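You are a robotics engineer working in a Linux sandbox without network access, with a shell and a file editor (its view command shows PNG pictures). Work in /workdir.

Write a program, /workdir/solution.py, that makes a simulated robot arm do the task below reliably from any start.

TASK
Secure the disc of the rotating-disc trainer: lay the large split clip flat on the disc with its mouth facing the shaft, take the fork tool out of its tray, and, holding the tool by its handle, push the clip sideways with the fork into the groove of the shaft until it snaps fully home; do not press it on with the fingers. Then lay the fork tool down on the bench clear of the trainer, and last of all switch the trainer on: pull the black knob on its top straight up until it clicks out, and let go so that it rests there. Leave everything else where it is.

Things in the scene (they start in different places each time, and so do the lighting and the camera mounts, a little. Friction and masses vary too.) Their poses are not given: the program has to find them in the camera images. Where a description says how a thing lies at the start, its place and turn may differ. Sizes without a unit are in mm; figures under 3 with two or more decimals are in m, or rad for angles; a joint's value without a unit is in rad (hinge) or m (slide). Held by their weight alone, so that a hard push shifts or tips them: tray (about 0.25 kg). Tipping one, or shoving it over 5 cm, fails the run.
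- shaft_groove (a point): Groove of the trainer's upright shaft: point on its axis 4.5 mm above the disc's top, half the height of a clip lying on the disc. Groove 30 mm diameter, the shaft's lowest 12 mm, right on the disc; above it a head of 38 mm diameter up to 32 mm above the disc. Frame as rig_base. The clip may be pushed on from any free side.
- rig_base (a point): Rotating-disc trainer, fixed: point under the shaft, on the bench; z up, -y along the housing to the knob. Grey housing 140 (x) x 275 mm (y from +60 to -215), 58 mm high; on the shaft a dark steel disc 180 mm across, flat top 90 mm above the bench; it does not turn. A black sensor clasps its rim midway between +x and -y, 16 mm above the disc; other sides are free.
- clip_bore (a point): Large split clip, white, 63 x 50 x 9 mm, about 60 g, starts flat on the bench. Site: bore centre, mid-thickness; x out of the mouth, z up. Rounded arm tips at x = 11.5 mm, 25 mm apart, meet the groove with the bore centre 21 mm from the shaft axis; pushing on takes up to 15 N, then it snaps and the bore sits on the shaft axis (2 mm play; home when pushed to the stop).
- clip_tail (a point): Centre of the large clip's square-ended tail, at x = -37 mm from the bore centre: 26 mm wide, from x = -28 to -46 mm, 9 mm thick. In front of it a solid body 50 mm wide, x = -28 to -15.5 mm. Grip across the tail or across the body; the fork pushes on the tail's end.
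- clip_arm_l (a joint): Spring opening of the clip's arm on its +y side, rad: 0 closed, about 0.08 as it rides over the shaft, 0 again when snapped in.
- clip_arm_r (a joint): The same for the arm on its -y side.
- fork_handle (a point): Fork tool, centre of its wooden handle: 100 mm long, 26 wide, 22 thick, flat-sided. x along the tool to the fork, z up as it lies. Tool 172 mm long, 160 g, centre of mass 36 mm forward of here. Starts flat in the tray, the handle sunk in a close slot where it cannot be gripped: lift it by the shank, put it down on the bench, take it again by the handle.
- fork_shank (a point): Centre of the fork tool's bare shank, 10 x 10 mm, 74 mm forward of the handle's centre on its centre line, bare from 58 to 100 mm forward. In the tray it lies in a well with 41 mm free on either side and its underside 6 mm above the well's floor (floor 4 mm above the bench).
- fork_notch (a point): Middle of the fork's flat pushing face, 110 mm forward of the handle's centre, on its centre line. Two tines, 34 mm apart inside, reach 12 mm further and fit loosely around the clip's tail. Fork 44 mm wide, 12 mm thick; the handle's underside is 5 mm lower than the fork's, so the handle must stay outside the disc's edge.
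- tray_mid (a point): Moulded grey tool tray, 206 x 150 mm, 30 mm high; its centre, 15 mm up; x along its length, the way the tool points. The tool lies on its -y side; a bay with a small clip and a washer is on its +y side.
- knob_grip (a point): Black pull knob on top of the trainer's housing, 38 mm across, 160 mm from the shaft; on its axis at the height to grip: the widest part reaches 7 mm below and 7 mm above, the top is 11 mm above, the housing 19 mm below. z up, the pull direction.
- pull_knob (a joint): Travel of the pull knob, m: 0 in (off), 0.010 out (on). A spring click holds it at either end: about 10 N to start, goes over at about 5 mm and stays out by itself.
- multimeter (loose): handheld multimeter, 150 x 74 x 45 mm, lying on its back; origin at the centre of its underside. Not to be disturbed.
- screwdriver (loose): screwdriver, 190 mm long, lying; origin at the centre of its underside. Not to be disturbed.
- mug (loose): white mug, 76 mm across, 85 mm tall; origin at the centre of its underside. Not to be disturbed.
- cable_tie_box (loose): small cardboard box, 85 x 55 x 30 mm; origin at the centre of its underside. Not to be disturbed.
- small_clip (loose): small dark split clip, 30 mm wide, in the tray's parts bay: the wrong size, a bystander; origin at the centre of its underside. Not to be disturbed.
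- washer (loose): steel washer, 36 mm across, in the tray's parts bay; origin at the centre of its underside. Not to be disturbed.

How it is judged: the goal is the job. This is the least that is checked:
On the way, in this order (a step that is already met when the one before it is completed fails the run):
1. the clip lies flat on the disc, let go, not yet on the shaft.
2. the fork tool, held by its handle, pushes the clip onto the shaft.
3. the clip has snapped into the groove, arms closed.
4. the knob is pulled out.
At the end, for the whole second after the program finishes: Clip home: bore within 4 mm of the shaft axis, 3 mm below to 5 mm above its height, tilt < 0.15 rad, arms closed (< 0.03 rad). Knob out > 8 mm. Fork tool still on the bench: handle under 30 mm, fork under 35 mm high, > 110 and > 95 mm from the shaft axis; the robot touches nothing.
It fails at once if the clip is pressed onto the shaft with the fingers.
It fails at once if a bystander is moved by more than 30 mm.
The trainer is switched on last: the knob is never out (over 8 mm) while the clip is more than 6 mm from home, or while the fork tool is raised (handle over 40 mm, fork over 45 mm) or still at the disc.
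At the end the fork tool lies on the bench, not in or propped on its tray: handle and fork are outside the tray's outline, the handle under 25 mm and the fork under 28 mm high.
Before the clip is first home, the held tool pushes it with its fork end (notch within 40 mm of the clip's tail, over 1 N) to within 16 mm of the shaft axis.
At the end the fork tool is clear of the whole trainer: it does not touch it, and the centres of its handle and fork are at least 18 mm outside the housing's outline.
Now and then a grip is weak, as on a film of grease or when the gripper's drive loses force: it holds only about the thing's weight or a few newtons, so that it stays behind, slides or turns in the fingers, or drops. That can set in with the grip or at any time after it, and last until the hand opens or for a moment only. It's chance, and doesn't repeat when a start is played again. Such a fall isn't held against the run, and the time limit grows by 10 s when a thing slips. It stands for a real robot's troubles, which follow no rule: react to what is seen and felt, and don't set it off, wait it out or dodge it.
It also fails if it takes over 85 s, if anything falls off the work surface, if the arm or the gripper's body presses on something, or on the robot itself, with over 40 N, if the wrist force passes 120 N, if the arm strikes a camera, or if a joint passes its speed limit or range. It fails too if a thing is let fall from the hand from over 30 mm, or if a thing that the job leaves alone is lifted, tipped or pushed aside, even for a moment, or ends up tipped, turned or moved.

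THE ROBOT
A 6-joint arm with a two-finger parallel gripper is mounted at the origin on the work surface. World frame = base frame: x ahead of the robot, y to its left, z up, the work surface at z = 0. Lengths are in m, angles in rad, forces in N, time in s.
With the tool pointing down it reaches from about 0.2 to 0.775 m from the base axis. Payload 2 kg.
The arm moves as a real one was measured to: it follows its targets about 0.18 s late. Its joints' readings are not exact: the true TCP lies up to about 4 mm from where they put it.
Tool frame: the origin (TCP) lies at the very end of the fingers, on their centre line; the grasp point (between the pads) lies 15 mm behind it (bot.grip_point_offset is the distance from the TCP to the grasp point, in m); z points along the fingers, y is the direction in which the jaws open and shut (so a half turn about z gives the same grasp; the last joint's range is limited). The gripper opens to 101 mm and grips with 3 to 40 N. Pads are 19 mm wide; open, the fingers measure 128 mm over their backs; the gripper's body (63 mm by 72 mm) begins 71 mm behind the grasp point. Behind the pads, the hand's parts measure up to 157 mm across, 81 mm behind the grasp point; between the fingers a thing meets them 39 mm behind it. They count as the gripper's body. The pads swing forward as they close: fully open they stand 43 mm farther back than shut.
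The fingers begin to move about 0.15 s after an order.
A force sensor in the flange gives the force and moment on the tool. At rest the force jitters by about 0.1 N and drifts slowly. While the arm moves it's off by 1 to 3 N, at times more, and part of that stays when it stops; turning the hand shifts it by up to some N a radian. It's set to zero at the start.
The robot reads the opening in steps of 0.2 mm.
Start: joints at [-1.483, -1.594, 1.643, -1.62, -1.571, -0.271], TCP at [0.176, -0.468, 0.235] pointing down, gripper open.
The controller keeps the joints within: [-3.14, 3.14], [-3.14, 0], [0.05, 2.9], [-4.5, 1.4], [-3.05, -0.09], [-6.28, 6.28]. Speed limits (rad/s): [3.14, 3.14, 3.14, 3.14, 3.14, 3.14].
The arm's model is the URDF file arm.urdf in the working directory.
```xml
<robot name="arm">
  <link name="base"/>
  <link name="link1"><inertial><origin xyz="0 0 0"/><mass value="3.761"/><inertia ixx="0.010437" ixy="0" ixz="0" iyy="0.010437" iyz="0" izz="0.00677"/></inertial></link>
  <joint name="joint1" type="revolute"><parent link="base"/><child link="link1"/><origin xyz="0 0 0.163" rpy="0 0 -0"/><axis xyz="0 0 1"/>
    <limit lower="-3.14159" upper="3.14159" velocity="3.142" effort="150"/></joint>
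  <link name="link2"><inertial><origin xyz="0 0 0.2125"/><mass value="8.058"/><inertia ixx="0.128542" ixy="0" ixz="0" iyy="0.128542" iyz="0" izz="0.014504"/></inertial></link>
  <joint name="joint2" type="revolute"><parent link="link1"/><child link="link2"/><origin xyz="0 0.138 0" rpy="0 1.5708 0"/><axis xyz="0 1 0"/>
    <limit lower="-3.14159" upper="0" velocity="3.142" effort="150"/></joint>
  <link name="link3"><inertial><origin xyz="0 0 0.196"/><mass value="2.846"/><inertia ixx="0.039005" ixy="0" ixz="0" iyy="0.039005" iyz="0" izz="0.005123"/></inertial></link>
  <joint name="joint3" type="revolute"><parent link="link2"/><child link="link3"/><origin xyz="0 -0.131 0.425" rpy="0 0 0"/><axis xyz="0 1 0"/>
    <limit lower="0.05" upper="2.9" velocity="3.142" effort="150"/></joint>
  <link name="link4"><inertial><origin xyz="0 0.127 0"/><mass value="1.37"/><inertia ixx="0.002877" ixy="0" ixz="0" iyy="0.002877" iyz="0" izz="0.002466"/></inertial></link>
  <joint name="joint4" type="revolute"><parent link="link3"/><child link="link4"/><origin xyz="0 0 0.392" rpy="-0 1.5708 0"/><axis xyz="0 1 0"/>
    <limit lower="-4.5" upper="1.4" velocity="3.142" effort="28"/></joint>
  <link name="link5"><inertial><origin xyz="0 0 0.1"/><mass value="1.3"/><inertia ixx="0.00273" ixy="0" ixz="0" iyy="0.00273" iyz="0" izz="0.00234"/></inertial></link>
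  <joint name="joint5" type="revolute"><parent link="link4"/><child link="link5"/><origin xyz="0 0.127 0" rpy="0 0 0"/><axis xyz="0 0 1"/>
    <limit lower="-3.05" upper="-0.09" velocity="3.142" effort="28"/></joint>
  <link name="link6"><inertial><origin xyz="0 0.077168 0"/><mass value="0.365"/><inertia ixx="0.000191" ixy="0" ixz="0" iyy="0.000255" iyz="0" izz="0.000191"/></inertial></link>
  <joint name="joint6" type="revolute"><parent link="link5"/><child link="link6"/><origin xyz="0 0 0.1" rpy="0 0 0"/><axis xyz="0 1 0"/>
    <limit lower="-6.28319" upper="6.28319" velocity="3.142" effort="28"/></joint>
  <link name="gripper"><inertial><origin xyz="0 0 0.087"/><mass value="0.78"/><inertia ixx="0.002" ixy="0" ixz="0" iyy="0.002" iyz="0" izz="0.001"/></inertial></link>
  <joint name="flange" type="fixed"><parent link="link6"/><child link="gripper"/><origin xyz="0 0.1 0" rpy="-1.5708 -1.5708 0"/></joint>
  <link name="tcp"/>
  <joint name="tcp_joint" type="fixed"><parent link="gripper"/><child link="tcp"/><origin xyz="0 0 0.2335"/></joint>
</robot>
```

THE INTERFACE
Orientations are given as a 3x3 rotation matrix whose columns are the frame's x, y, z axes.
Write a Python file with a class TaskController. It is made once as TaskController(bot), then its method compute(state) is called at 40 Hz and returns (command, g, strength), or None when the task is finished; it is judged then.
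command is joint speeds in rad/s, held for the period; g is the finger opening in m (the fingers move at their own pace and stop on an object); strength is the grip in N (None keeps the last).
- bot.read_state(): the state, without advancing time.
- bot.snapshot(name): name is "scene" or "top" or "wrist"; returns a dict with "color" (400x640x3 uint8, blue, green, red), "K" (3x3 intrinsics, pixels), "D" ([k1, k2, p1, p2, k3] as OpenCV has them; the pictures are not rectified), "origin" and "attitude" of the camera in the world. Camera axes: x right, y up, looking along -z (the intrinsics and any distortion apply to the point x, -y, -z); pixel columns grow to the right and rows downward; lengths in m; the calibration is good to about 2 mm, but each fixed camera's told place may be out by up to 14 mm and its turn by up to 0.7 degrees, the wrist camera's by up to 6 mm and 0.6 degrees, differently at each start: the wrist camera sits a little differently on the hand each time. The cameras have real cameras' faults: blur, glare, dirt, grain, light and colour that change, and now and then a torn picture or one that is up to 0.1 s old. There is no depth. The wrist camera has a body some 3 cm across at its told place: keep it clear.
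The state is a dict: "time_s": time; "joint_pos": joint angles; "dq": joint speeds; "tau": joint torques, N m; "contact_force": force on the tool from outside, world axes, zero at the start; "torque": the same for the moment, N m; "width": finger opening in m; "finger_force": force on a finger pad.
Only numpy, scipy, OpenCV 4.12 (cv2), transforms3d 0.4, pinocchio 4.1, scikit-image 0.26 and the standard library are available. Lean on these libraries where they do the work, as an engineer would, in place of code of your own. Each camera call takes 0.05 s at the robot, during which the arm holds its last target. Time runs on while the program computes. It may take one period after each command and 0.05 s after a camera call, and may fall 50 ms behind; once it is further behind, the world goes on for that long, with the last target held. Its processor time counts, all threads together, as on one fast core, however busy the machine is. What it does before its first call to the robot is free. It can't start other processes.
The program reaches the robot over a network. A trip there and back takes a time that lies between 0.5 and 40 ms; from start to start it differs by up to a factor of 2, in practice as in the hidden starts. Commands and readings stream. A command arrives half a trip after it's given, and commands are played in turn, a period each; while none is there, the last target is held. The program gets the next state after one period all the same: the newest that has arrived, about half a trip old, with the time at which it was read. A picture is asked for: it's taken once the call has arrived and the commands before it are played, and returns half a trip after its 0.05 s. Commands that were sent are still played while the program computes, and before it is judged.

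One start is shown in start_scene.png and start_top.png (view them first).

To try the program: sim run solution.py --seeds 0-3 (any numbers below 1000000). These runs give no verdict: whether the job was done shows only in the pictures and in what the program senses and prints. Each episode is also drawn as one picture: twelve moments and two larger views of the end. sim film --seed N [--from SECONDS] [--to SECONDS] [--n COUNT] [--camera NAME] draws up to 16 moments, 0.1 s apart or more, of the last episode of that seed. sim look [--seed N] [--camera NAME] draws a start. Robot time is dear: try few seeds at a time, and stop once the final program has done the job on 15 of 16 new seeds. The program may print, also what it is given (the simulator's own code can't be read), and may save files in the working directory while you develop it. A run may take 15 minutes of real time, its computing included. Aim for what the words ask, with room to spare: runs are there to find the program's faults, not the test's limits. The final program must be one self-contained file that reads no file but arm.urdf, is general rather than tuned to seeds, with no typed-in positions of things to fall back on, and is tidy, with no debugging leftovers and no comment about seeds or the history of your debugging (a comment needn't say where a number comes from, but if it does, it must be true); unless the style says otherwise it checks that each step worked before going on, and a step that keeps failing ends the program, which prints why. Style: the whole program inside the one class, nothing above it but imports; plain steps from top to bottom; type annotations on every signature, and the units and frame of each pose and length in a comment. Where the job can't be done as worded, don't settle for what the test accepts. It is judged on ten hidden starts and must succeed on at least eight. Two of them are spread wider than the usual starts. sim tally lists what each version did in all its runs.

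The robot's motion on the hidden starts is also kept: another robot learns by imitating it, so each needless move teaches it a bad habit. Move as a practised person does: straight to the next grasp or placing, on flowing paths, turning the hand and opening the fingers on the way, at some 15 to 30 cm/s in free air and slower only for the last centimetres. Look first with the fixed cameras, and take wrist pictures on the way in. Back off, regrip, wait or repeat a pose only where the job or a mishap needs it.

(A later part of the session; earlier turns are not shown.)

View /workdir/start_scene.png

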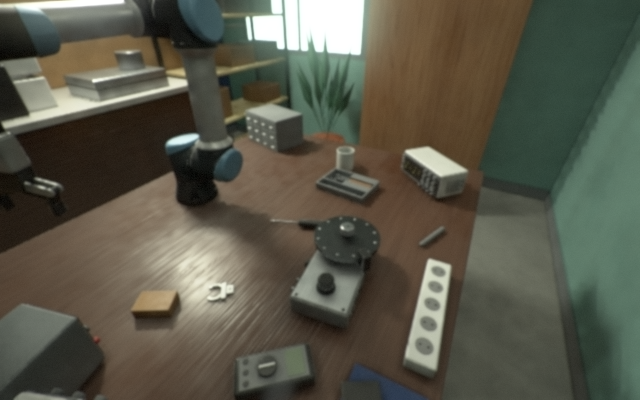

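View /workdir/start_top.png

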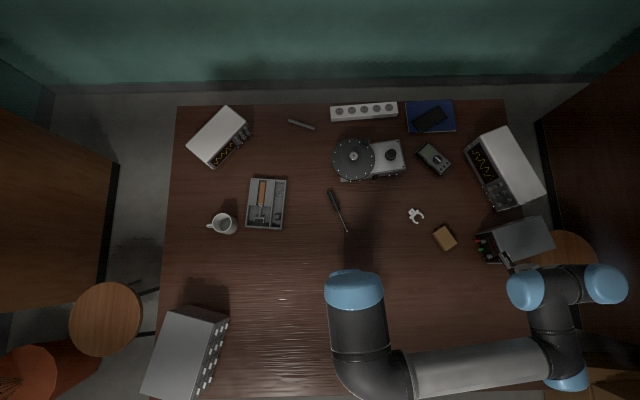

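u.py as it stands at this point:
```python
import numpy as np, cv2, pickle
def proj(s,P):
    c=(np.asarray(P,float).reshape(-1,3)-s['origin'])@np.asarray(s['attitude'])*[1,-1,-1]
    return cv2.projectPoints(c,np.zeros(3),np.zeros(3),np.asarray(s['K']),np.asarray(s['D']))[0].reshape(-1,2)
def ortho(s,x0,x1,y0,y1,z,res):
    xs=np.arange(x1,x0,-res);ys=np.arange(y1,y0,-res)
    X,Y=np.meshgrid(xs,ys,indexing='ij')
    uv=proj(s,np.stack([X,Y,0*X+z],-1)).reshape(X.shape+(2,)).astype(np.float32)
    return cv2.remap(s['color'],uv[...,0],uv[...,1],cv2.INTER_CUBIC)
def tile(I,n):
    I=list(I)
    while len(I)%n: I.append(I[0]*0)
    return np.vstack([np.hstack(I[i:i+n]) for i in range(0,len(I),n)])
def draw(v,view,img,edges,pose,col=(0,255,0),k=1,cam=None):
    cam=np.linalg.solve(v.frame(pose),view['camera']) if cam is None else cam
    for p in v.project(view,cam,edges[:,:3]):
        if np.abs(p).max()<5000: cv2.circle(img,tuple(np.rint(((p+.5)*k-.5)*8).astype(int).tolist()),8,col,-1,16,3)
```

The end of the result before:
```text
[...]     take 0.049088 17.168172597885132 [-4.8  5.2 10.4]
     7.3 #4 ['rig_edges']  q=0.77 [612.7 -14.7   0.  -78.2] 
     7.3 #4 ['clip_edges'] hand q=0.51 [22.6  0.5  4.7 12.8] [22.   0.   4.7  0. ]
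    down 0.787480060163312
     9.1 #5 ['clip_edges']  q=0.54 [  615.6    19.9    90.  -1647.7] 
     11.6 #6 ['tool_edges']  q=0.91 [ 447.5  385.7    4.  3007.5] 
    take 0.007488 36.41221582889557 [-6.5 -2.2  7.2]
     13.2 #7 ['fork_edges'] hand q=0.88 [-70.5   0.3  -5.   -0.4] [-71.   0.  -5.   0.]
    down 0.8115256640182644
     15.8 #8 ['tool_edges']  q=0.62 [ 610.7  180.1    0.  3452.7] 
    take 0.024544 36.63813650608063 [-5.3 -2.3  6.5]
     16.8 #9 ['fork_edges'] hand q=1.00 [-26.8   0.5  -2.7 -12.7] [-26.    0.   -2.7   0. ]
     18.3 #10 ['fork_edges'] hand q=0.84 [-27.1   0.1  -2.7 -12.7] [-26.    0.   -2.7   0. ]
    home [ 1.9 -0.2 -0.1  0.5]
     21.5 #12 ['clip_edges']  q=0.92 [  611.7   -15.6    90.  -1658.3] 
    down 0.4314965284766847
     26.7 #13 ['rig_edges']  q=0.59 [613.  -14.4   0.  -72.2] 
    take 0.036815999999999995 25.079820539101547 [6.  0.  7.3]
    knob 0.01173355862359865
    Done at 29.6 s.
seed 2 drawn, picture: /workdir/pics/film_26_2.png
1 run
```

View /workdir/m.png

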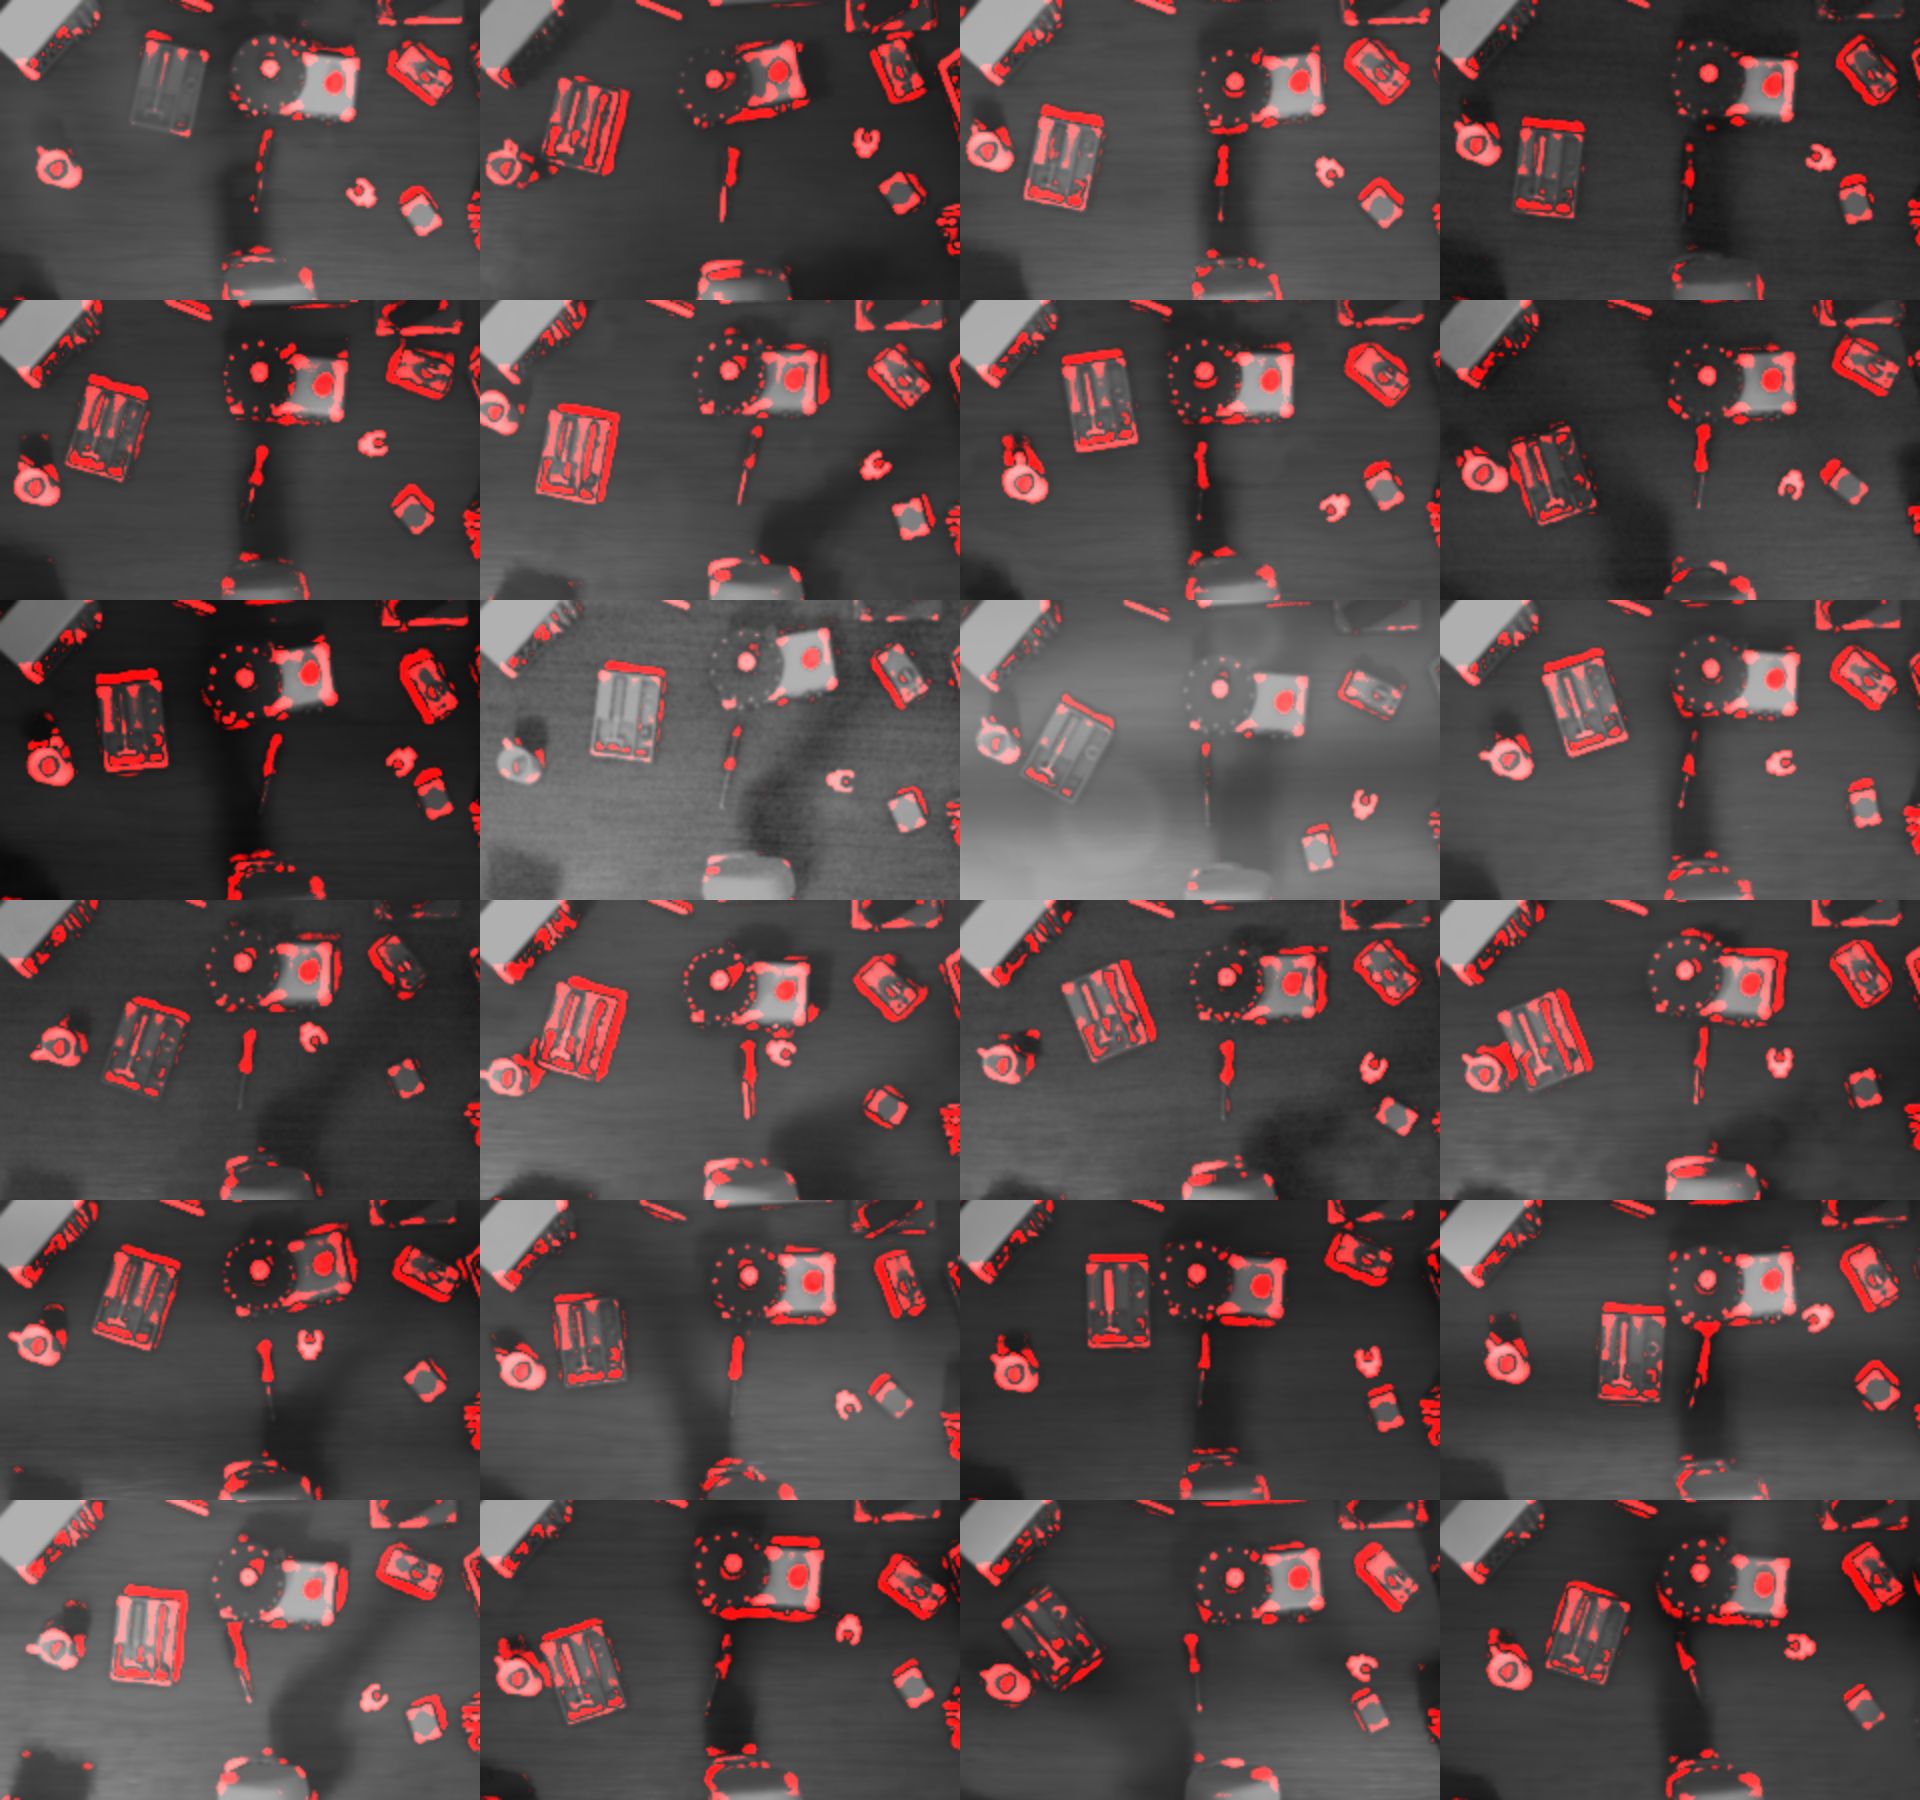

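```bash
cd /workdir; cat > show.py <<'E'
from u import *; import sys; from solution import TaskController as T
v=T(None);R=pickle.load(open(f'd/r_{sys.argv[1]}.pkl','rb'));I=[]
ids=[int(a) for a in sys.argv[2:]]
for i,s in enumerate(R['shots']):
    if (ids and i not in ids) or (not ids and i<3): continue
    im=s['color'].copy()
    for f in R['fits']:
        if f[0]==i:
            draw(v,dict(K=np.array(s['K']),D=np.array(s['D']),camera=f[3]),im,f[5],f[6],(0,0,255) if f[2] else (0,255,0))
            if f[4] is not None: cv2.drawContours(im,cv2.findContours(f[4],0,1)[0],-1,(255,255,0),1)
    cv2.putText(im,f"#{i} {s['t']:.1f}",(5,20),0,.6,(0,255,255),2);I.append(im)
cv2.imwrite('m.png',tile(I,3))
E
cat > tr.py <<'E'
import pickle,sys,numpy as np
np.set_printoptions(suppress=True,precision=1,linewidth=170)
R=pickle.load(open(f'd/r_{sys.argv[1]}.pkl','rb'));k=int(sys.argv[4]) if len(sys.argv)>4 else 2
for st,t,h,o in R['log'][::k]:
    if float(sys.argv[2])<st['time_s']<float(sys.argv[3]):
        c,s=np.cos(h[3]),np.sin(h[3]);M=np.array([[c,s,0],[-s,c,0],[0,0,1]])
        print(f"{st['time_s']:.2f}",h[:3]*1000,'lag',M@(t-h)[:3]*1000,'F',M@st['contact_force'],'M*100',M@st['torque']*100,f"w{st['width']*1000:.1f}/{o*1000:.0f} ff{st['finger_force']:.1f}")
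E
python show.py 1043; python tr.py 1043 3.9 5.0;echo; python tr.py 1043 7.8 8.9; echo; python tr.py 1043 18.8 21.9;echo; python tr.py 1043 27.2 29.2
```

View /workdir/m.png

View /workdir/pics/film_26_2.png

```text
3.94 [ 435.  -315.4    2.6] lag [-0.  -0.  -7.3] F [ 2.4  2.8 -0.3] M*100 [-1.7  2.   2. ] w65.9/38 ff0.0
3.99 [ 435.  -315.3   -0.3] lag [-0.  -0.1 -4.4] F [ 1.9  2.9 -0.3] M*100 [-3.8  1.5  2.5] w65.9/38 ff0.0
4.04 [ 435.  -315.4   -2.1] lag [-0.  -0.  -2.6] F [ 1.2  1.7 -0.4] M*100 [-2.2  0.   1.7] w65.9/38 ff0.0
4.09 [ 435.  -315.4   -3.2] lag [-0.  -0.1 -1.5] F [1.3 2.2 0.3] M*100 [-4.8  0.6  2.4] w60.9/38 ff0.0
4.14 [ 435.  -315.4   -3.8] lag [-0.  -0.  -0.8] F [0.7 3.2 0.4] M*100 [-4.7  2.   0.9] w54.7/38 ff0.0
4.19 [ 435.  -315.4   -4.2] lag [ 0.   0.  -0.5] F [ 3.5  8.7 17.9] M*100 [169.2 -74.7   1.3] w49.1/38 ff16.6
4.24 [ 435.2 -315.6   -4. ] lag [ 0.1  0.2 -0.3] F [ 2.5  6.6 10.4] M*100 [ 93.5 -38.4   1.5] w49.1/38 ff17.2
4.29 [ 435.2 -315.6   -4. ] lag [0.1 0.3 2.8] F [ 3.1  7.1 11.7] M*100 [119.8 -46.4   1.9] w49.1/38 ff17.3
4.34 [ 435.2 -315.6   -4. ] lag [0.1 0.3 8.8] F [ 3.   6.5 11.1] M*100 [110.3 -43.    1.4] w49.1/38 ff17.2
4.39 [ 435.1 -315.5   -3.7] lag [ 0.1  0.2 17.1] F [1.2 2.5 0.4] M*100 [-17.2   4.2   2.3] w48.9/38 ff20.0
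4.44 [ 434.9 -315.3   -2.5] lag [-0.1 -0.2 26.9] F [ 2.   3.3 -1.2] M*100 [-2.5  1.2  2.1] w48.9/38 ff20.0
4.49 [ 434.8 -315.2    0.7] lag [-0.1 -0.3 36.5] F [ 2.2  4.7 -1.7] M*100 [-1.4  0.9  2.7] w48.9/38 ff20.0
4.54 [ 434.8 -315.2    6.1] lag [-0.1 -0.3 45.1] F [ 0.8  3.7 -1.4] M*100 [-2.3  1.8  2.1] w48.9/38 ff20.0
4.59 [ 434.9 -315.3   13.8] lag [-0.  -0.2 52.2] F [ 1.3  3.2 -2.1] M*100 [-2.8  2.3  1.8] w48.9/38 ff20.0
4.64 [ 435.  -315.4   23.5] lag [ 0.  -0.  57.4] F [ 0.8  2.5 -0.8] M*100 [-0.7  0.9  1.1] w48.9/38 ff20.0
4.69 [ 435.1 -315.6   35. ] lag [ 0.7  0.1 60.2] F [0.8 2.9 0. ] M*100 [-2.9  1.1  1. ] w48.9/38 ff20.0
4.74 [ 435.3 -315.7   47.8] lag [ 2.2  0.3 60.6] F [ 1.2  2.3 -0.6] M*100 [-3.1  2.4  2.2] w48.9/38 ff20.0
4.79 [ 435.5 -315.8   61.4] lag [ 4.5  0.4 58.4] F [ 2.7  2.5 -1.2] M*100 [-3.4  3.   2.5] w48.9/38 ff20.0
4.84 [ 435.8 -315.7   75.2] lag [ 7.5  0.5 53.7] F [ 3.2  3.6 -0.9] M*100 [-4.4  4.5  1.4] w48.9/38 ff20.0
4.89 [ 436.2 -315.1   88.7] lag [10.9  0.6 46.8] F [-0.1  3.  -0.5] M*100 [-2.   7.3  1.6] w48.9/38 ff20.0
4.94 [ 436.9 -313.8  101.3] lag [14.4  0.7 37.9] F [ 0.4  2.2 -0.5] M*100 [-3.9  8.1  0.7] w48.9/38 ff20.0
4.99 [ 437.9 -311.9  112.5] lag [17.9  0.9 27.5] F [-0.1  4.1 -2.5] M*100 [-2.9  8.3  2.5] w48.9/38 ff20.0

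7.85 [618.   42.3 103.7] lag [  0.2  -0.8 -15.7] F [ 2.  -1.8 -1.1] M*100 [ 0.1 -0.   2.2] w48.9/38 ff20.0
7.90 [617.6  42.2  98.8] lag [  0.1  -0.4 -11.2] F [ 2.5 -2.  -1.1] M*100 [0.1 1.6 2.1] w48.9/38 ff20.0
7.95 [617.4  42.2  94.8] lag [ 0.1 -0.2 -7.6] F [ 1.8 -1.4 -0.7] M*100 [0.6 1.7 3.4] w48.9/38 ff20.0
8.00 [617.2  42.1  92. ] lag [ 0.  -0.  -5.1] F [ 1.3 -0.  -0.4] M*100 [-0.6  1.5  2.2] w48.9/38 ff20.0
8.05 [617.2  42.1  90.2] lag [-0.  -0.  -3.6] F [ 0.1 -0.2 -0.1] M*100 [1.  0.8 0. ] w48.9/38 ff20.0
8.10 [617.2  42.1  88.9] lag [-0.   0.  -2.7] F [ 1.4 -0.1  0.7] M*100 [-0.2  1.3  1.4] w48.9/38 ff20.0
8.15 [617.1  42.1  88. ] lag [-0.   0.1 -2.2] F [ 1.5 -0.3 -0.2] M*100 [1.  1.4 1.4] w48.9/38 ff20.0
8.20 [617.1  42.1  87.4] lag [-0.   0.  -1.9] F [ 1.  -0.3 -0.4] M*100 [2.  1.5 1.9] w48.9/38 ff20.0
8.25 [617.1  42.1  86.9] lag [-0.   0.  -1.7] F [ 0.8 -1.  -0.5] M*100 [1.1 0.8 1.5] w48.9/38 ff20.0
8.30 [617.2  42.1  86.4] lag [-0.   0.  -1.6] F [ 0.6 -0.8 -0.5] M*100 [2.3 2.2 1.3] w48.9/38 ff20.0
8.35 [617.2  42.1  86.1] lag [-0.  -0.   0.2] F [ 0.9 -1.5  4.1] M*100 [-25.1   3.5   1.8] w48.9/66 ff20.3
8.40 [617.4  42.1  86. ] lag [ 0.  -0.2  0.3] F [ 0.9 -2.   6.9] M*100 [-45.6   2.7   2.2] w48.9/66 ff20.6
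8.45 [617.5  42.1  86. ] lag [-0.  -0.3  0.3] F [ 1.2 -1.5  6.6] M*100 [-46.5   3.3   1.9] w48.9/66 ff20.6
8.50 [617.4  42.1  86.1] lag [-0.  -0.2  0.2] F [1.3 0.3 2.4] M*100 [7.3 3.6 1.9] w48.9/66 ff20.3
8.55 [617.3  42.1  86.1] lag [-0.  -0.1  0.2] F [ 1.3  0.1 -0.4] M*100 [2.4 1.1 1.7] w51.0/66 ff0.0
8.60 [617.2  42.1  86.1] lag [-0.  -0.   1.7] F [ 1.6 -0.2 -0.1] M*100 [-0.1  1.8  2. ] w57.0/66 ff0.0
8.65 [617.2  42.1  86.2] lag [-0.  -0.   6.1] F [ 1.6 -0.   0.1] M*100 [0.  1.1 2.1] w63.4/66 ff0.0
8.70 [617.2  42.1  86.4] lag [-0.   0.  12.8] F [ 1.6 -0.3 -0.5] M*100 [1.6 1.6 2.5] w65.9/66 ff0.0
8.75 [617.1  42.1  87.3] lag [-0.   0.1 20.5] F [ 1.5  0.3 -1.8] M*100 [0.9 0.7 2.4] w65.9/66 ff0.0
8.80 [617.   42.1  89.6] lag [-0.   0.2 27.7] F [ 1.9  0.5 -0.2] M*100 [-0.4  0.6  3.4] w65.9/66 ff0.0
8.85 [617.   42.2  93.7] lag [ 0.   0.2 33. ] F [ 1.  -1.1 -0.4] M*100 [1.1 0.3 1.4] w65.9/66 ff0.0

18.89 [626.6 164.7  91.3] lag [ 0.1  0.2 -1.2] F [ 0.6 -0.2 -2.3] M*100 [1.8 2.7 1.2] w24.5/14 ff35.7
18.94 [626.6 164.7  90.7] lag [ 0.4  0.2 -0.6] F [ 0.4 -0.4 -2. ] M*100 [1.3 3.5 1.2] w24.5/14 ff35.7
18.99 [626.6 164.7  90.4] lag [ 1.   0.2 -0.2] F [ 0.2 -0.4 -1.8] M*100 [1.5 2.2 1.2] w24.5/14 ff35.7
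19.04 [626.6 164.6  90.2] lag [ 1.8  0.1 -0.1] F [ 1.  -0.6 -1.8] M*100 [2.7 3.3 2. ] w24.5/14 ff35.7
19.09 [626.6 164.5  90.1] lag [2.7 0.1 0. ] F [ 0.9 -0.9 -2.2] M*100 [2.9 3.3 0.6] w24.5/14 ff35.7
19.14 [626.6 164.1  90. ] lag [3.6 0.1 0.1] F [ 0.8 -0.6 -2.1] M*100 [2.  3.7 1. ] w24.5/14 ff35.7
19.19 [626.6 163.6  90. ] lag [4.5 0.1 0.2] F [ 0.4 -0.4 -2. ] M*100 [0.5 4.6 0.4] w24.5/14 ff35.7
19.24 [626.5 162.8  90. ] lag [5.3 0.1 0.2] F [ 1.1 -0.5 -1.3] M*100 [ 1.1  4.6 -0.5] w24.5/14 ff35.7
19.29 [626.4 161.8  90. ] lag [6.2 0.1 0.2] F [ 0.9 -0.2 -1.7] M*100 [1.4 3.8 1.2] w24.5/14 ff35.7
19.34 [626.3 160.7  90. ] lag [7.  0.1 0.2] F [ 1.2 -0.2 -1.9] M*100 [2.  4.2 3.2] w24.5/14 ff35.7
19.39 [626.2 159.3  90. ] lag [7.7 0.1 0.2] F [ 0.7 -0.  -2.3] M*100 [1.2 4.7 1.7] w24.5/14 ff35.7
19.44 [626.1 157.8  90. ] lag [8.3 0.1 0.2] F [ 0.5  0.2 -2.7] M*100 [ 1.2  4.4 -0.1] w24.5/14 ff35.7
19.49 [626.  156.1  89.9] lag [8.9 0.1 0.2] F [ 0.8 -0.2 -2.6] M*100 [1.2 4.  0.9] w24.5/14 ff35.7
19.54 [625.9 154.2  90. ] lag [9.3 0.1 0.2] F [ 0.2 -0.9 -2.5] M*100 [2.3 3.  1.1] w24.5/14 ff35.7
19.59 [625.7 152.2  89.9] lag [9.6 0.1 0.2] F [ 1.2 -1.5 -2. ] M*100 [1.7 3.1 1.7] w24.5/14 ff35.7
19.64 [625.5 150.1  90. ] lag [9.9 0.1 0.2] F [ 1.2 -0.3 -2.6] M*100 [1.5 3.5 1.3] w24.5/14 ff35.7
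19.69 [625.4 148.   90. ] lag [10.1  0.1  0.2] F [ 1.8 -0.5 -2.3] M*100 [2.4 8.  2.2] w24.5/14 ff35.7
19.74 [625.2 145.8  90. ] lag [10.1  0.1  0.2] F [ 0.4 -0.3 -2.3] M*100 [1.9 8.5 1. ] w24.5/14 ff35.7
19.79 [625.  143.5  90. ] lag [10.1  0.1  0.2] F [ 0.2 -0.7 -1.6] M*100 [1.8 7.4 0.9] w24.5/14 ff35.7
19.84 [624.8 141.2  90. ] lag [9.9 0.1 0.2] F [ 1.5 -1.  -1.7] M*100 [1.5 7.5 2.6] w24.5/14 ff35.7
19.89 [624.7 138.9  90. ] lag [9.7 0.1 0.2] F [ 0.2 -1.1 -2.6] M*100 [2.1 7.1 0.2] w24.5/14 ff35.7
19.94 [624.5 136.6  90. ] lag [9.3 0.1 0.2] F [-0.4  0.1 -2.5] M*100 [ 1.1  6.  -0.3] w24.5/14 ff35.7
19.99 [624.3 134.5  90. ] lag [8.9 0.1 0.2] F [-4.2  0.3 -2.2] M*100 [ 25.6 197.6  13.6] w24.5/14 ff35.7
20.04 [624.3 133.4  90.1] lag [9.4 0.  0. ] F [-10.7  -0.4  -1.4] M*100 [ 24.1 374.3  10.7] w24.5/14 ff35.8
20.09 [624.1 132.   90.2] lag [ 9.4  0.1 -0. ] F [-13.8  -0.3  -0.8] M*100 [ 20.4 473.3  10.4] w24.5/14 ff35.8
20.14 [624.  130.5  90.2] lag [ 9.1  0.1 -0.1] F [-15.3   0.4  -0.5] M*100 [ 19.  511.3  10.2] w24.5/14 ff35.8
20.19 [623.8 128.8  90.2] lag [ 8.4  0.1 -0.1] F [-14.5   0.3  -0.9] M*100 [ 20.8 488.2  10.6] w24.5/14 ff35.8
20.24 [623.7 127.1  90.2] lag [ 7.4  0.1 -0.1] F [-12.2   0.6  -1.4] M*100 [ 22.5 414.1  11. ] w24.5/14 ff35.8
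20.29 [623.6 125.3  90.2] lag [ 6.3  0.1 -0. ] F [-7.6  0.  -1.3] M*100 [ 23.1 303.2  12.2] w24.5/14 ff35.7
20.34 [623.4 123.6  90.1] lag [5.2 0.1 0. ] F [-4.   0.7 -1.9] M*100 [ 23.1 181.8   9.8] w24.5/14 ff35.7
20.39 [623.3 122.   90.1] lag [4.  0.1 0.1] F [-1.9  0.1 -2.4] M*100 [15.8 80.4  6.7] w24.5/14 ff35.7
20.44 [623.2 120.7  90. ] lag [3.  0.1 0.2] F [ 0.7 -0.2 -1.4] M*100 [3.1 3.8 1.7] w24.5/14 ff35.7
20.49 [623.2 119.6  90. ] lag [2.3 0.1 0.2] F [ 0.2 -0.1 -2.1] M*100 [-0.1 -1.4 -3.6] w24.5/14 ff35.7
20.54 [623.1 118.9  90. ] lag [2.  0.1 0.2] F [ 1.3  0.  -2.8] M*100 [1.6 0.5 1.5] w24.5/14 ff35.7
20.59 [623.  118.4  90. ] lag [1.8 0.1 0.2] F [ 1.  -0.4 -2.1] M*100 [2.6 1.  0.7] w24.5/14 ff35.7
20.64 [623.  117.9  90. ] lag [1.7 0.1 0.2] F [ 0.7 -0.3 -2.2] M*100 [3.2 2.  0.6] w24.5/14 ff35.7
20.69 [623.  117.5  90. ] lag [1.6 0.1 0.2] F [ 0.6 -0.1 -2.7] M*100 [1.7 3.3 0.7] w24.5/14 ff35.7
20.74 [622.9 117.1  90. ] lag [1.6 0.1 0.2] F [ 0.9 -0.8 -1.9] M*100 [1.4 2.7 1.9] w24.5/14 ff35.7
20.79 [622.9 116.8  90. ] lag [1.5 0.1 0.2] F [ 0.3 -0.5 -2.3] M*100 [1.7 1.7 1.1] w24.5/14 ff35.7
20.84 [622.9 116.4  90. ] lag [1.5 0.1 0.2] F [ 1.3 -0.7 -2.2] M*100 [2.4 3.2 0.9] w24.5/14 ff35.7
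20.89 [622.9 116.1  90. ] lag [1.5 0.1 0.2] F [ 1.1 -0.5 -2.1] M*100 [1.8 3.  1.7] w24.5/14 ff35.7
20.94 [622.8 115.7  90. ] lag [1.5 0.1 0.2] F [ 0.8 -0.8 -2.2] M*100 [1.7 2.5 0.5] w24.5/14 ff35.7
20.99 [622.8 115.4  90. ] lag [1.5 0.1 0.2] F [ 0.4 -0.6 -2.5] M*100 [3.4 7.7 0.8] w24.5/14 ff35.7
21.04 [622.8 115.   90. ] lag [1.6 0.1 0.2] F [-0.6 -0.5 -2. ] M*100 [ 3.7  7.3 -0.3] w24.5/14 ff35.7
21.09 [622.8 114.7  90. ] lag [1.5 0.1 0.2] F [-0.4 -0.2 -2.5] M*100 [1.8 6.1 1. ] w24.5/14 ff35.7
21.14 [622.7 114.3  90. ] lag [1.5 0.1 0.2] F [ 0.1 -0.5 -2.3] M*100 [2.2 6.8 0.5] w24.5/14 ff35.7
21.19 [622.7 114.   90. ] lag [1.5 0.1 0.2] F [ 0.5 -1.  -2.1] M*100 [1.6 7.9 1.6] w24.5/14 ff35.7
21.24 [622.7 113.7  90. ] lag [1.6 0.1 0.2] F [ 0.1 -1.  -2.1] M*100 [2.  7.7 0.5] w24.5/14 ff35.7
21.29 [622.6 113.3  90. ] lag [1.6 0.1 0.2] F [-0.9 -0.5 -2.2] M*100 [ 1.9 47.1  0.3] w24.5/14 ff35.7
21.34 [622.6 113.2  90. ] lag [1.8 0.1 0.2] F [-2.7 -0.6 -1.9] M*100 [  1.  105.9   0. ] w24.5/14 ff35.8
21.39 [622.6 113.1  90. ] lag [2.1 0.1 0.1] F [-4.4 -0.5 -1.9] M*100 [  1.2 163.1   1.1] w24.5/14 ff35.8
21.44 [622.5 112.9  90.1] lag [1.7 0.2 0.1] F [-6.1 -0.4 -2. ] M*100 [ -0.6 220.2  -0.7] w24.5/14 ff35.8
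21.57 [622.5 112.9  90.1] lag [-1.3  0.2  0.1] F [-10.1  -0.5  -1.1] M*100 [ -5.4 348.2   0.3] w24.5/14 ff35.8
21.62 [622.5 112.8  90.1] lag [-6.2  0.2  0.1] F [-10.6  -0.5  -0.9] M*100 [ -4.3 360.5  -0.6] w24.5/14 ff35.8
21.67 [622.5 113.1  90.1] lag [-11.4   0.2   0.4] F [-6.9 -0.9 -0.5] M*100 [ -5.4 247.9  -1. ] w24.5/14 ff35.8
21.72 [622.6 113.6  90. ] lag [-15.3   0.2   3.5] F [ 2.7 -1.1 -1.2] M*100 [  1.4 -22.9   1.4] w24.5/14 ff35.8
21.77 [622.8 115.7  90. ] lag [-15.2   0.1   9. ] F [ 2.4 -0.3 -2. ] M*100 [  2.7 -10.4   1.4] w24.5/14 ff35.8
21.82 [623.1 119.2  90.4] lag [-11.7   0.2  15.9] F [ 2.4  0.7 -3.1] M*100 [2.6 0.9 3.1] w24.5/14 ff35.8
21.87 [623.3 122.9  91.9] lag [-8.   0.2 22.2] F [ 2.3  0.5 -2.5] M*100 [ 1.4 10.   2.9] w24.5/14 ff35.8

27.24 [ 600.4 -174.3   80.2] lag [ -0.1  -0.1 -18.7] F [ 1.2 -0.4 -2.5] M*100 [2.6 0.6 2.4] w59.9/60 ff0.0
27.29 [ 600.3 -174.3   74.3] lag [ -0.   -0.1 -12.9] F [ 1.  -0.8 -1.4] M*100 [2.5 0.9 1. ] w59.9/26 ff0.0
27.34 [ 600.2 -174.2   69.5] lag [-0.   0.  -8.1] F [ 0.8 -1.6 -1.1] M*100 [2.8 0.7 0.9] w59.9/26 ff0.0
27.39 [ 600.1 -174.2   66.2] lag [ 0.   0.1 -4.8] F [ 1.3 -0.5 -0.5] M*100 [-0.3  0.8  2.1] w59.9/26 ff0.0
27.44 [ 600.2 -174.2   64.2] lag [-0.   0.1 -2.8] F [ 1.8 -0.8 -0.3] M*100 [1.1 0.9 2.6] w59.9/26 ff0.0
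27.49 [ 600.2 -174.2   63. ] lag [ 0.   0.1 -1.6] F [ 1.4  0.4 -0.7] M*100 [ 1.4 -0.7  1.9] w54.9/26 ff0.0
27.54 [ 600.2 -174.2   62.3] lag [ 0.   0.  -0.9] F [ 1.3 -0.3  0.1] M*100 [1.1 0.9 1.4] w48.7/26 ff0.0
27.59 [ 600.2 -174.2   61.9] lag [ 0.   0.  -0.5] F [ 1.6 -0.7 -0. ] M*100 [0.6 0.2 2.1] w42.2/26 ff0.0
27.64 [ 601.5 -174.4   62.5] lag [-0.1 -1.3 -1.1] F [-1.   5.  11.7] M*100 [147.6  68.3   4.4] w36.8/26 ff25.0
27.69 [ 601.5 -174.4   62.6] lag [-0.1 -1.2 -1.1] F [-0.5  6.   7.3] M*100 [197.5  39.4   4.5] w36.8/26 ff25.1
27.74 [ 601.5 -174.4   62.6] lag [-0.1 -1.2 -0.5] F [-0.8  5.8  8.1] M*100 [186.4  42.6   3.7] w36.8/26 ff25.1
27.79 [ 601.5 -174.4   62.6] lag [-0.1 -1.3  0.6] F [-0.6  5.8  8.2] M*100 [185.3  41.9   3.6] w36.8/26 ff25.1
27.84 [ 601.5 -174.3   62.7] lag [-0.  -1.2  2. ] F [-0.2  6.1  5.5] M*100 [210.7  31.9   4. ] w36.8/26 ff25.0
27.89 [ 601.4 -174.3   62.8] lag [-0.  -1.2  3.4] F [0.9 8.6 0.5] M*100 [280.1   6.5   4.9] w36.8/26 ff24.6
27.94 [ 601.3 -174.3   63. ] lag [ 0.  -1.1  4.6] F [ 1.9 12.2 -9.1] M*100 [414.1 -40.2   4. ] w36.8/26 ff25.1
27.99 [ 601.3 -174.3   63.6] lag [ 0.  -1.1  5.4] F [ 1.9 13.2 -8.5] M*100 [426.4 -39.9   3.7] w36.8/26 ff25.1
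28.04 [ 601.3 -174.3   64.6] lag [ 0.  -1.1  5.2] F [ 2.4 12.1 -7.3] M*100 [398.6 -28.4   3.6] w36.8/26 ff25.3
28.09 [ 601.3 -174.3   66. ] lag [-0.  -1.1  4.3] F [ 1.4 10.6 -4.7] M*100 [362.6 -15.8   4.9] w36.8/26 ff25.5
28.14 [ 601.4 -174.3   67.4] lag [-0.  -1.1  3.3] F [ 1.1  9.6 -1.3] M*100 [319.1  -4.    3.1] w36.8/26 ff25.6
28.19 [ 601.4 -174.3   68.6] lag [-0.  -1.1  2.4] F [1. 8. 1.] M*100 [280.3   9.7   4.1] w36.8/26 ff25.8
28.24 [ 601.4 -174.3   69.7] lag [-0.  -1.2  1.7] F [0.7 7.4 2.7] M*100 [253.2  19.8   4.8] w36.8/26 ff25.9
28.29 [ 601.4 -174.4   70.5] lag [-0.  -1.2  1.2] F [1.  6.6 3.8] M*100 [232.3  27.3   4.8] w36.8/26 ff26.0
28.34 [ 601.4 -174.4   71.1] lag [-0.  -1.2  0.9] F [0.5 6.4 5.2] M*100 [216.7  30.8   4.8] w36.8/26 ff26.1
28.39 [ 601.4 -174.4   71.7] lag [-0.  -1.2  0.7] F [0.1 6.  6.3] M*100 [202.6  35.7   4.3] w36.8/26 ff26.1
28.44 [ 601.4 -174.4   72.1] lag [-0.  -1.2  0.6] F [-0.2  5.9  6.4] M*100 [191.5  40.1   3.5] w36.8/26 ff26.2
28.49 [ 601.4 -174.3   72.6] lag [-0.  -1.2  0.5] F [-0.6  5.3  7.2] M*100 [180.3  43.4   4. ] w36.8/26 ff26.3
28.54 [ 601.4 -174.3   72.8] lag [-0.  -1.2  0.6] F [1.2 8.8 0.1] M*100 [277.1   9.1   5.3] w36.8/26 ff25.8
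28.59 [ 601.4 -174.3   72.9] lag [-0.  -1.2  0.9] F [ 2.  10.3 -4. ] M*100 [334.6 -10.1   4.4] w36.8/26 ff25.5
28.64 [ 601.3 -174.3   73. ] lag [ 0.  -1.1  1.1] F [ 2.6 12.6 -7.4] M*100 [394.1 -31.1   4.6] w36.8/26 ff25.2
28.69 [ 601.3 -174.3   73.1] lag [ 0.  -1.1  1.4] F [  3.3  14.3 -11.1] M*100 [450.6 -49.6   5.7] w36.8/26 ff25.4
28.74 [ 601.3 -174.3   73.2] lag [ 0.  -1.1  1.3] F [  3.7  16.1 -14.5] M*100 [507.4 -68.7   4.6] w36.8/60 ff26.2
28.79 [ 601.3 -174.3   73.3] lag [ 0.  -1.   1.2] F [  4.3  17.7 -17.9] M*100 [562.1 -88.3   5.5] w36.8/60 ff27.0
28.84 [ 601.2 -174.2   73.3] lag [ 0.1 -1.   1.2] F [  5.   19.1 -20.4] M*100 [ 602.6 -101.9    4.1] w36.8/60 ff27.5
28.89 [ 601.2 -174.2   73.4] lag [ 0.1 -1.   1.1] F [  4.8  19.9 -22.3] M*100 [ 628.2 -109.6    4. ] w36.6/60 ff27.8
28.94 [ 600.5 -174.2   73.6] lag [ 0.1 -0.3  1.3] F [ 1.  -0.8  0.1] M*100 [-4.3  2.3  2.5] w41.8/60 ff0.0
28.99 [ 600.3 -174.2   74.1] lag [ 0.  -0.   3.8] F [ 0.9 -0.1  0.4] M*100 [-1.4  0.8  2.8] w48.0/60 ff0.0
29.04 [ 600.2 -174.2   74.4] lag [-0.  0.  9.] F [ 1.4 -0.6 -0. ] M*100 [1.7 0.8 1.3] w54.5/60 ff0.0
29.09 [ 600.2 -174.2   74.9] lag [ 0.   0.1 15.7] F [ 1.7 -0.4 -1.3] M*100 [2.2 0.9 2.2] w59.7/60 ff0.0
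29.14 [ 600.1 -174.2   76.4] lag [ 0.1  0.1 22. ] F [ 1.8 -0.4 -0.4] M*100 [0.9 1.2 1.9] w59.9/60 ff0.0
29.19 [ 600.1 -174.2   79.4] lag [ 0.   0.2 26.2] F [ 2.1 -0.3 -0.3] M*100 [1.3 0.9 2.2] w59.9/60 ff0.0
```

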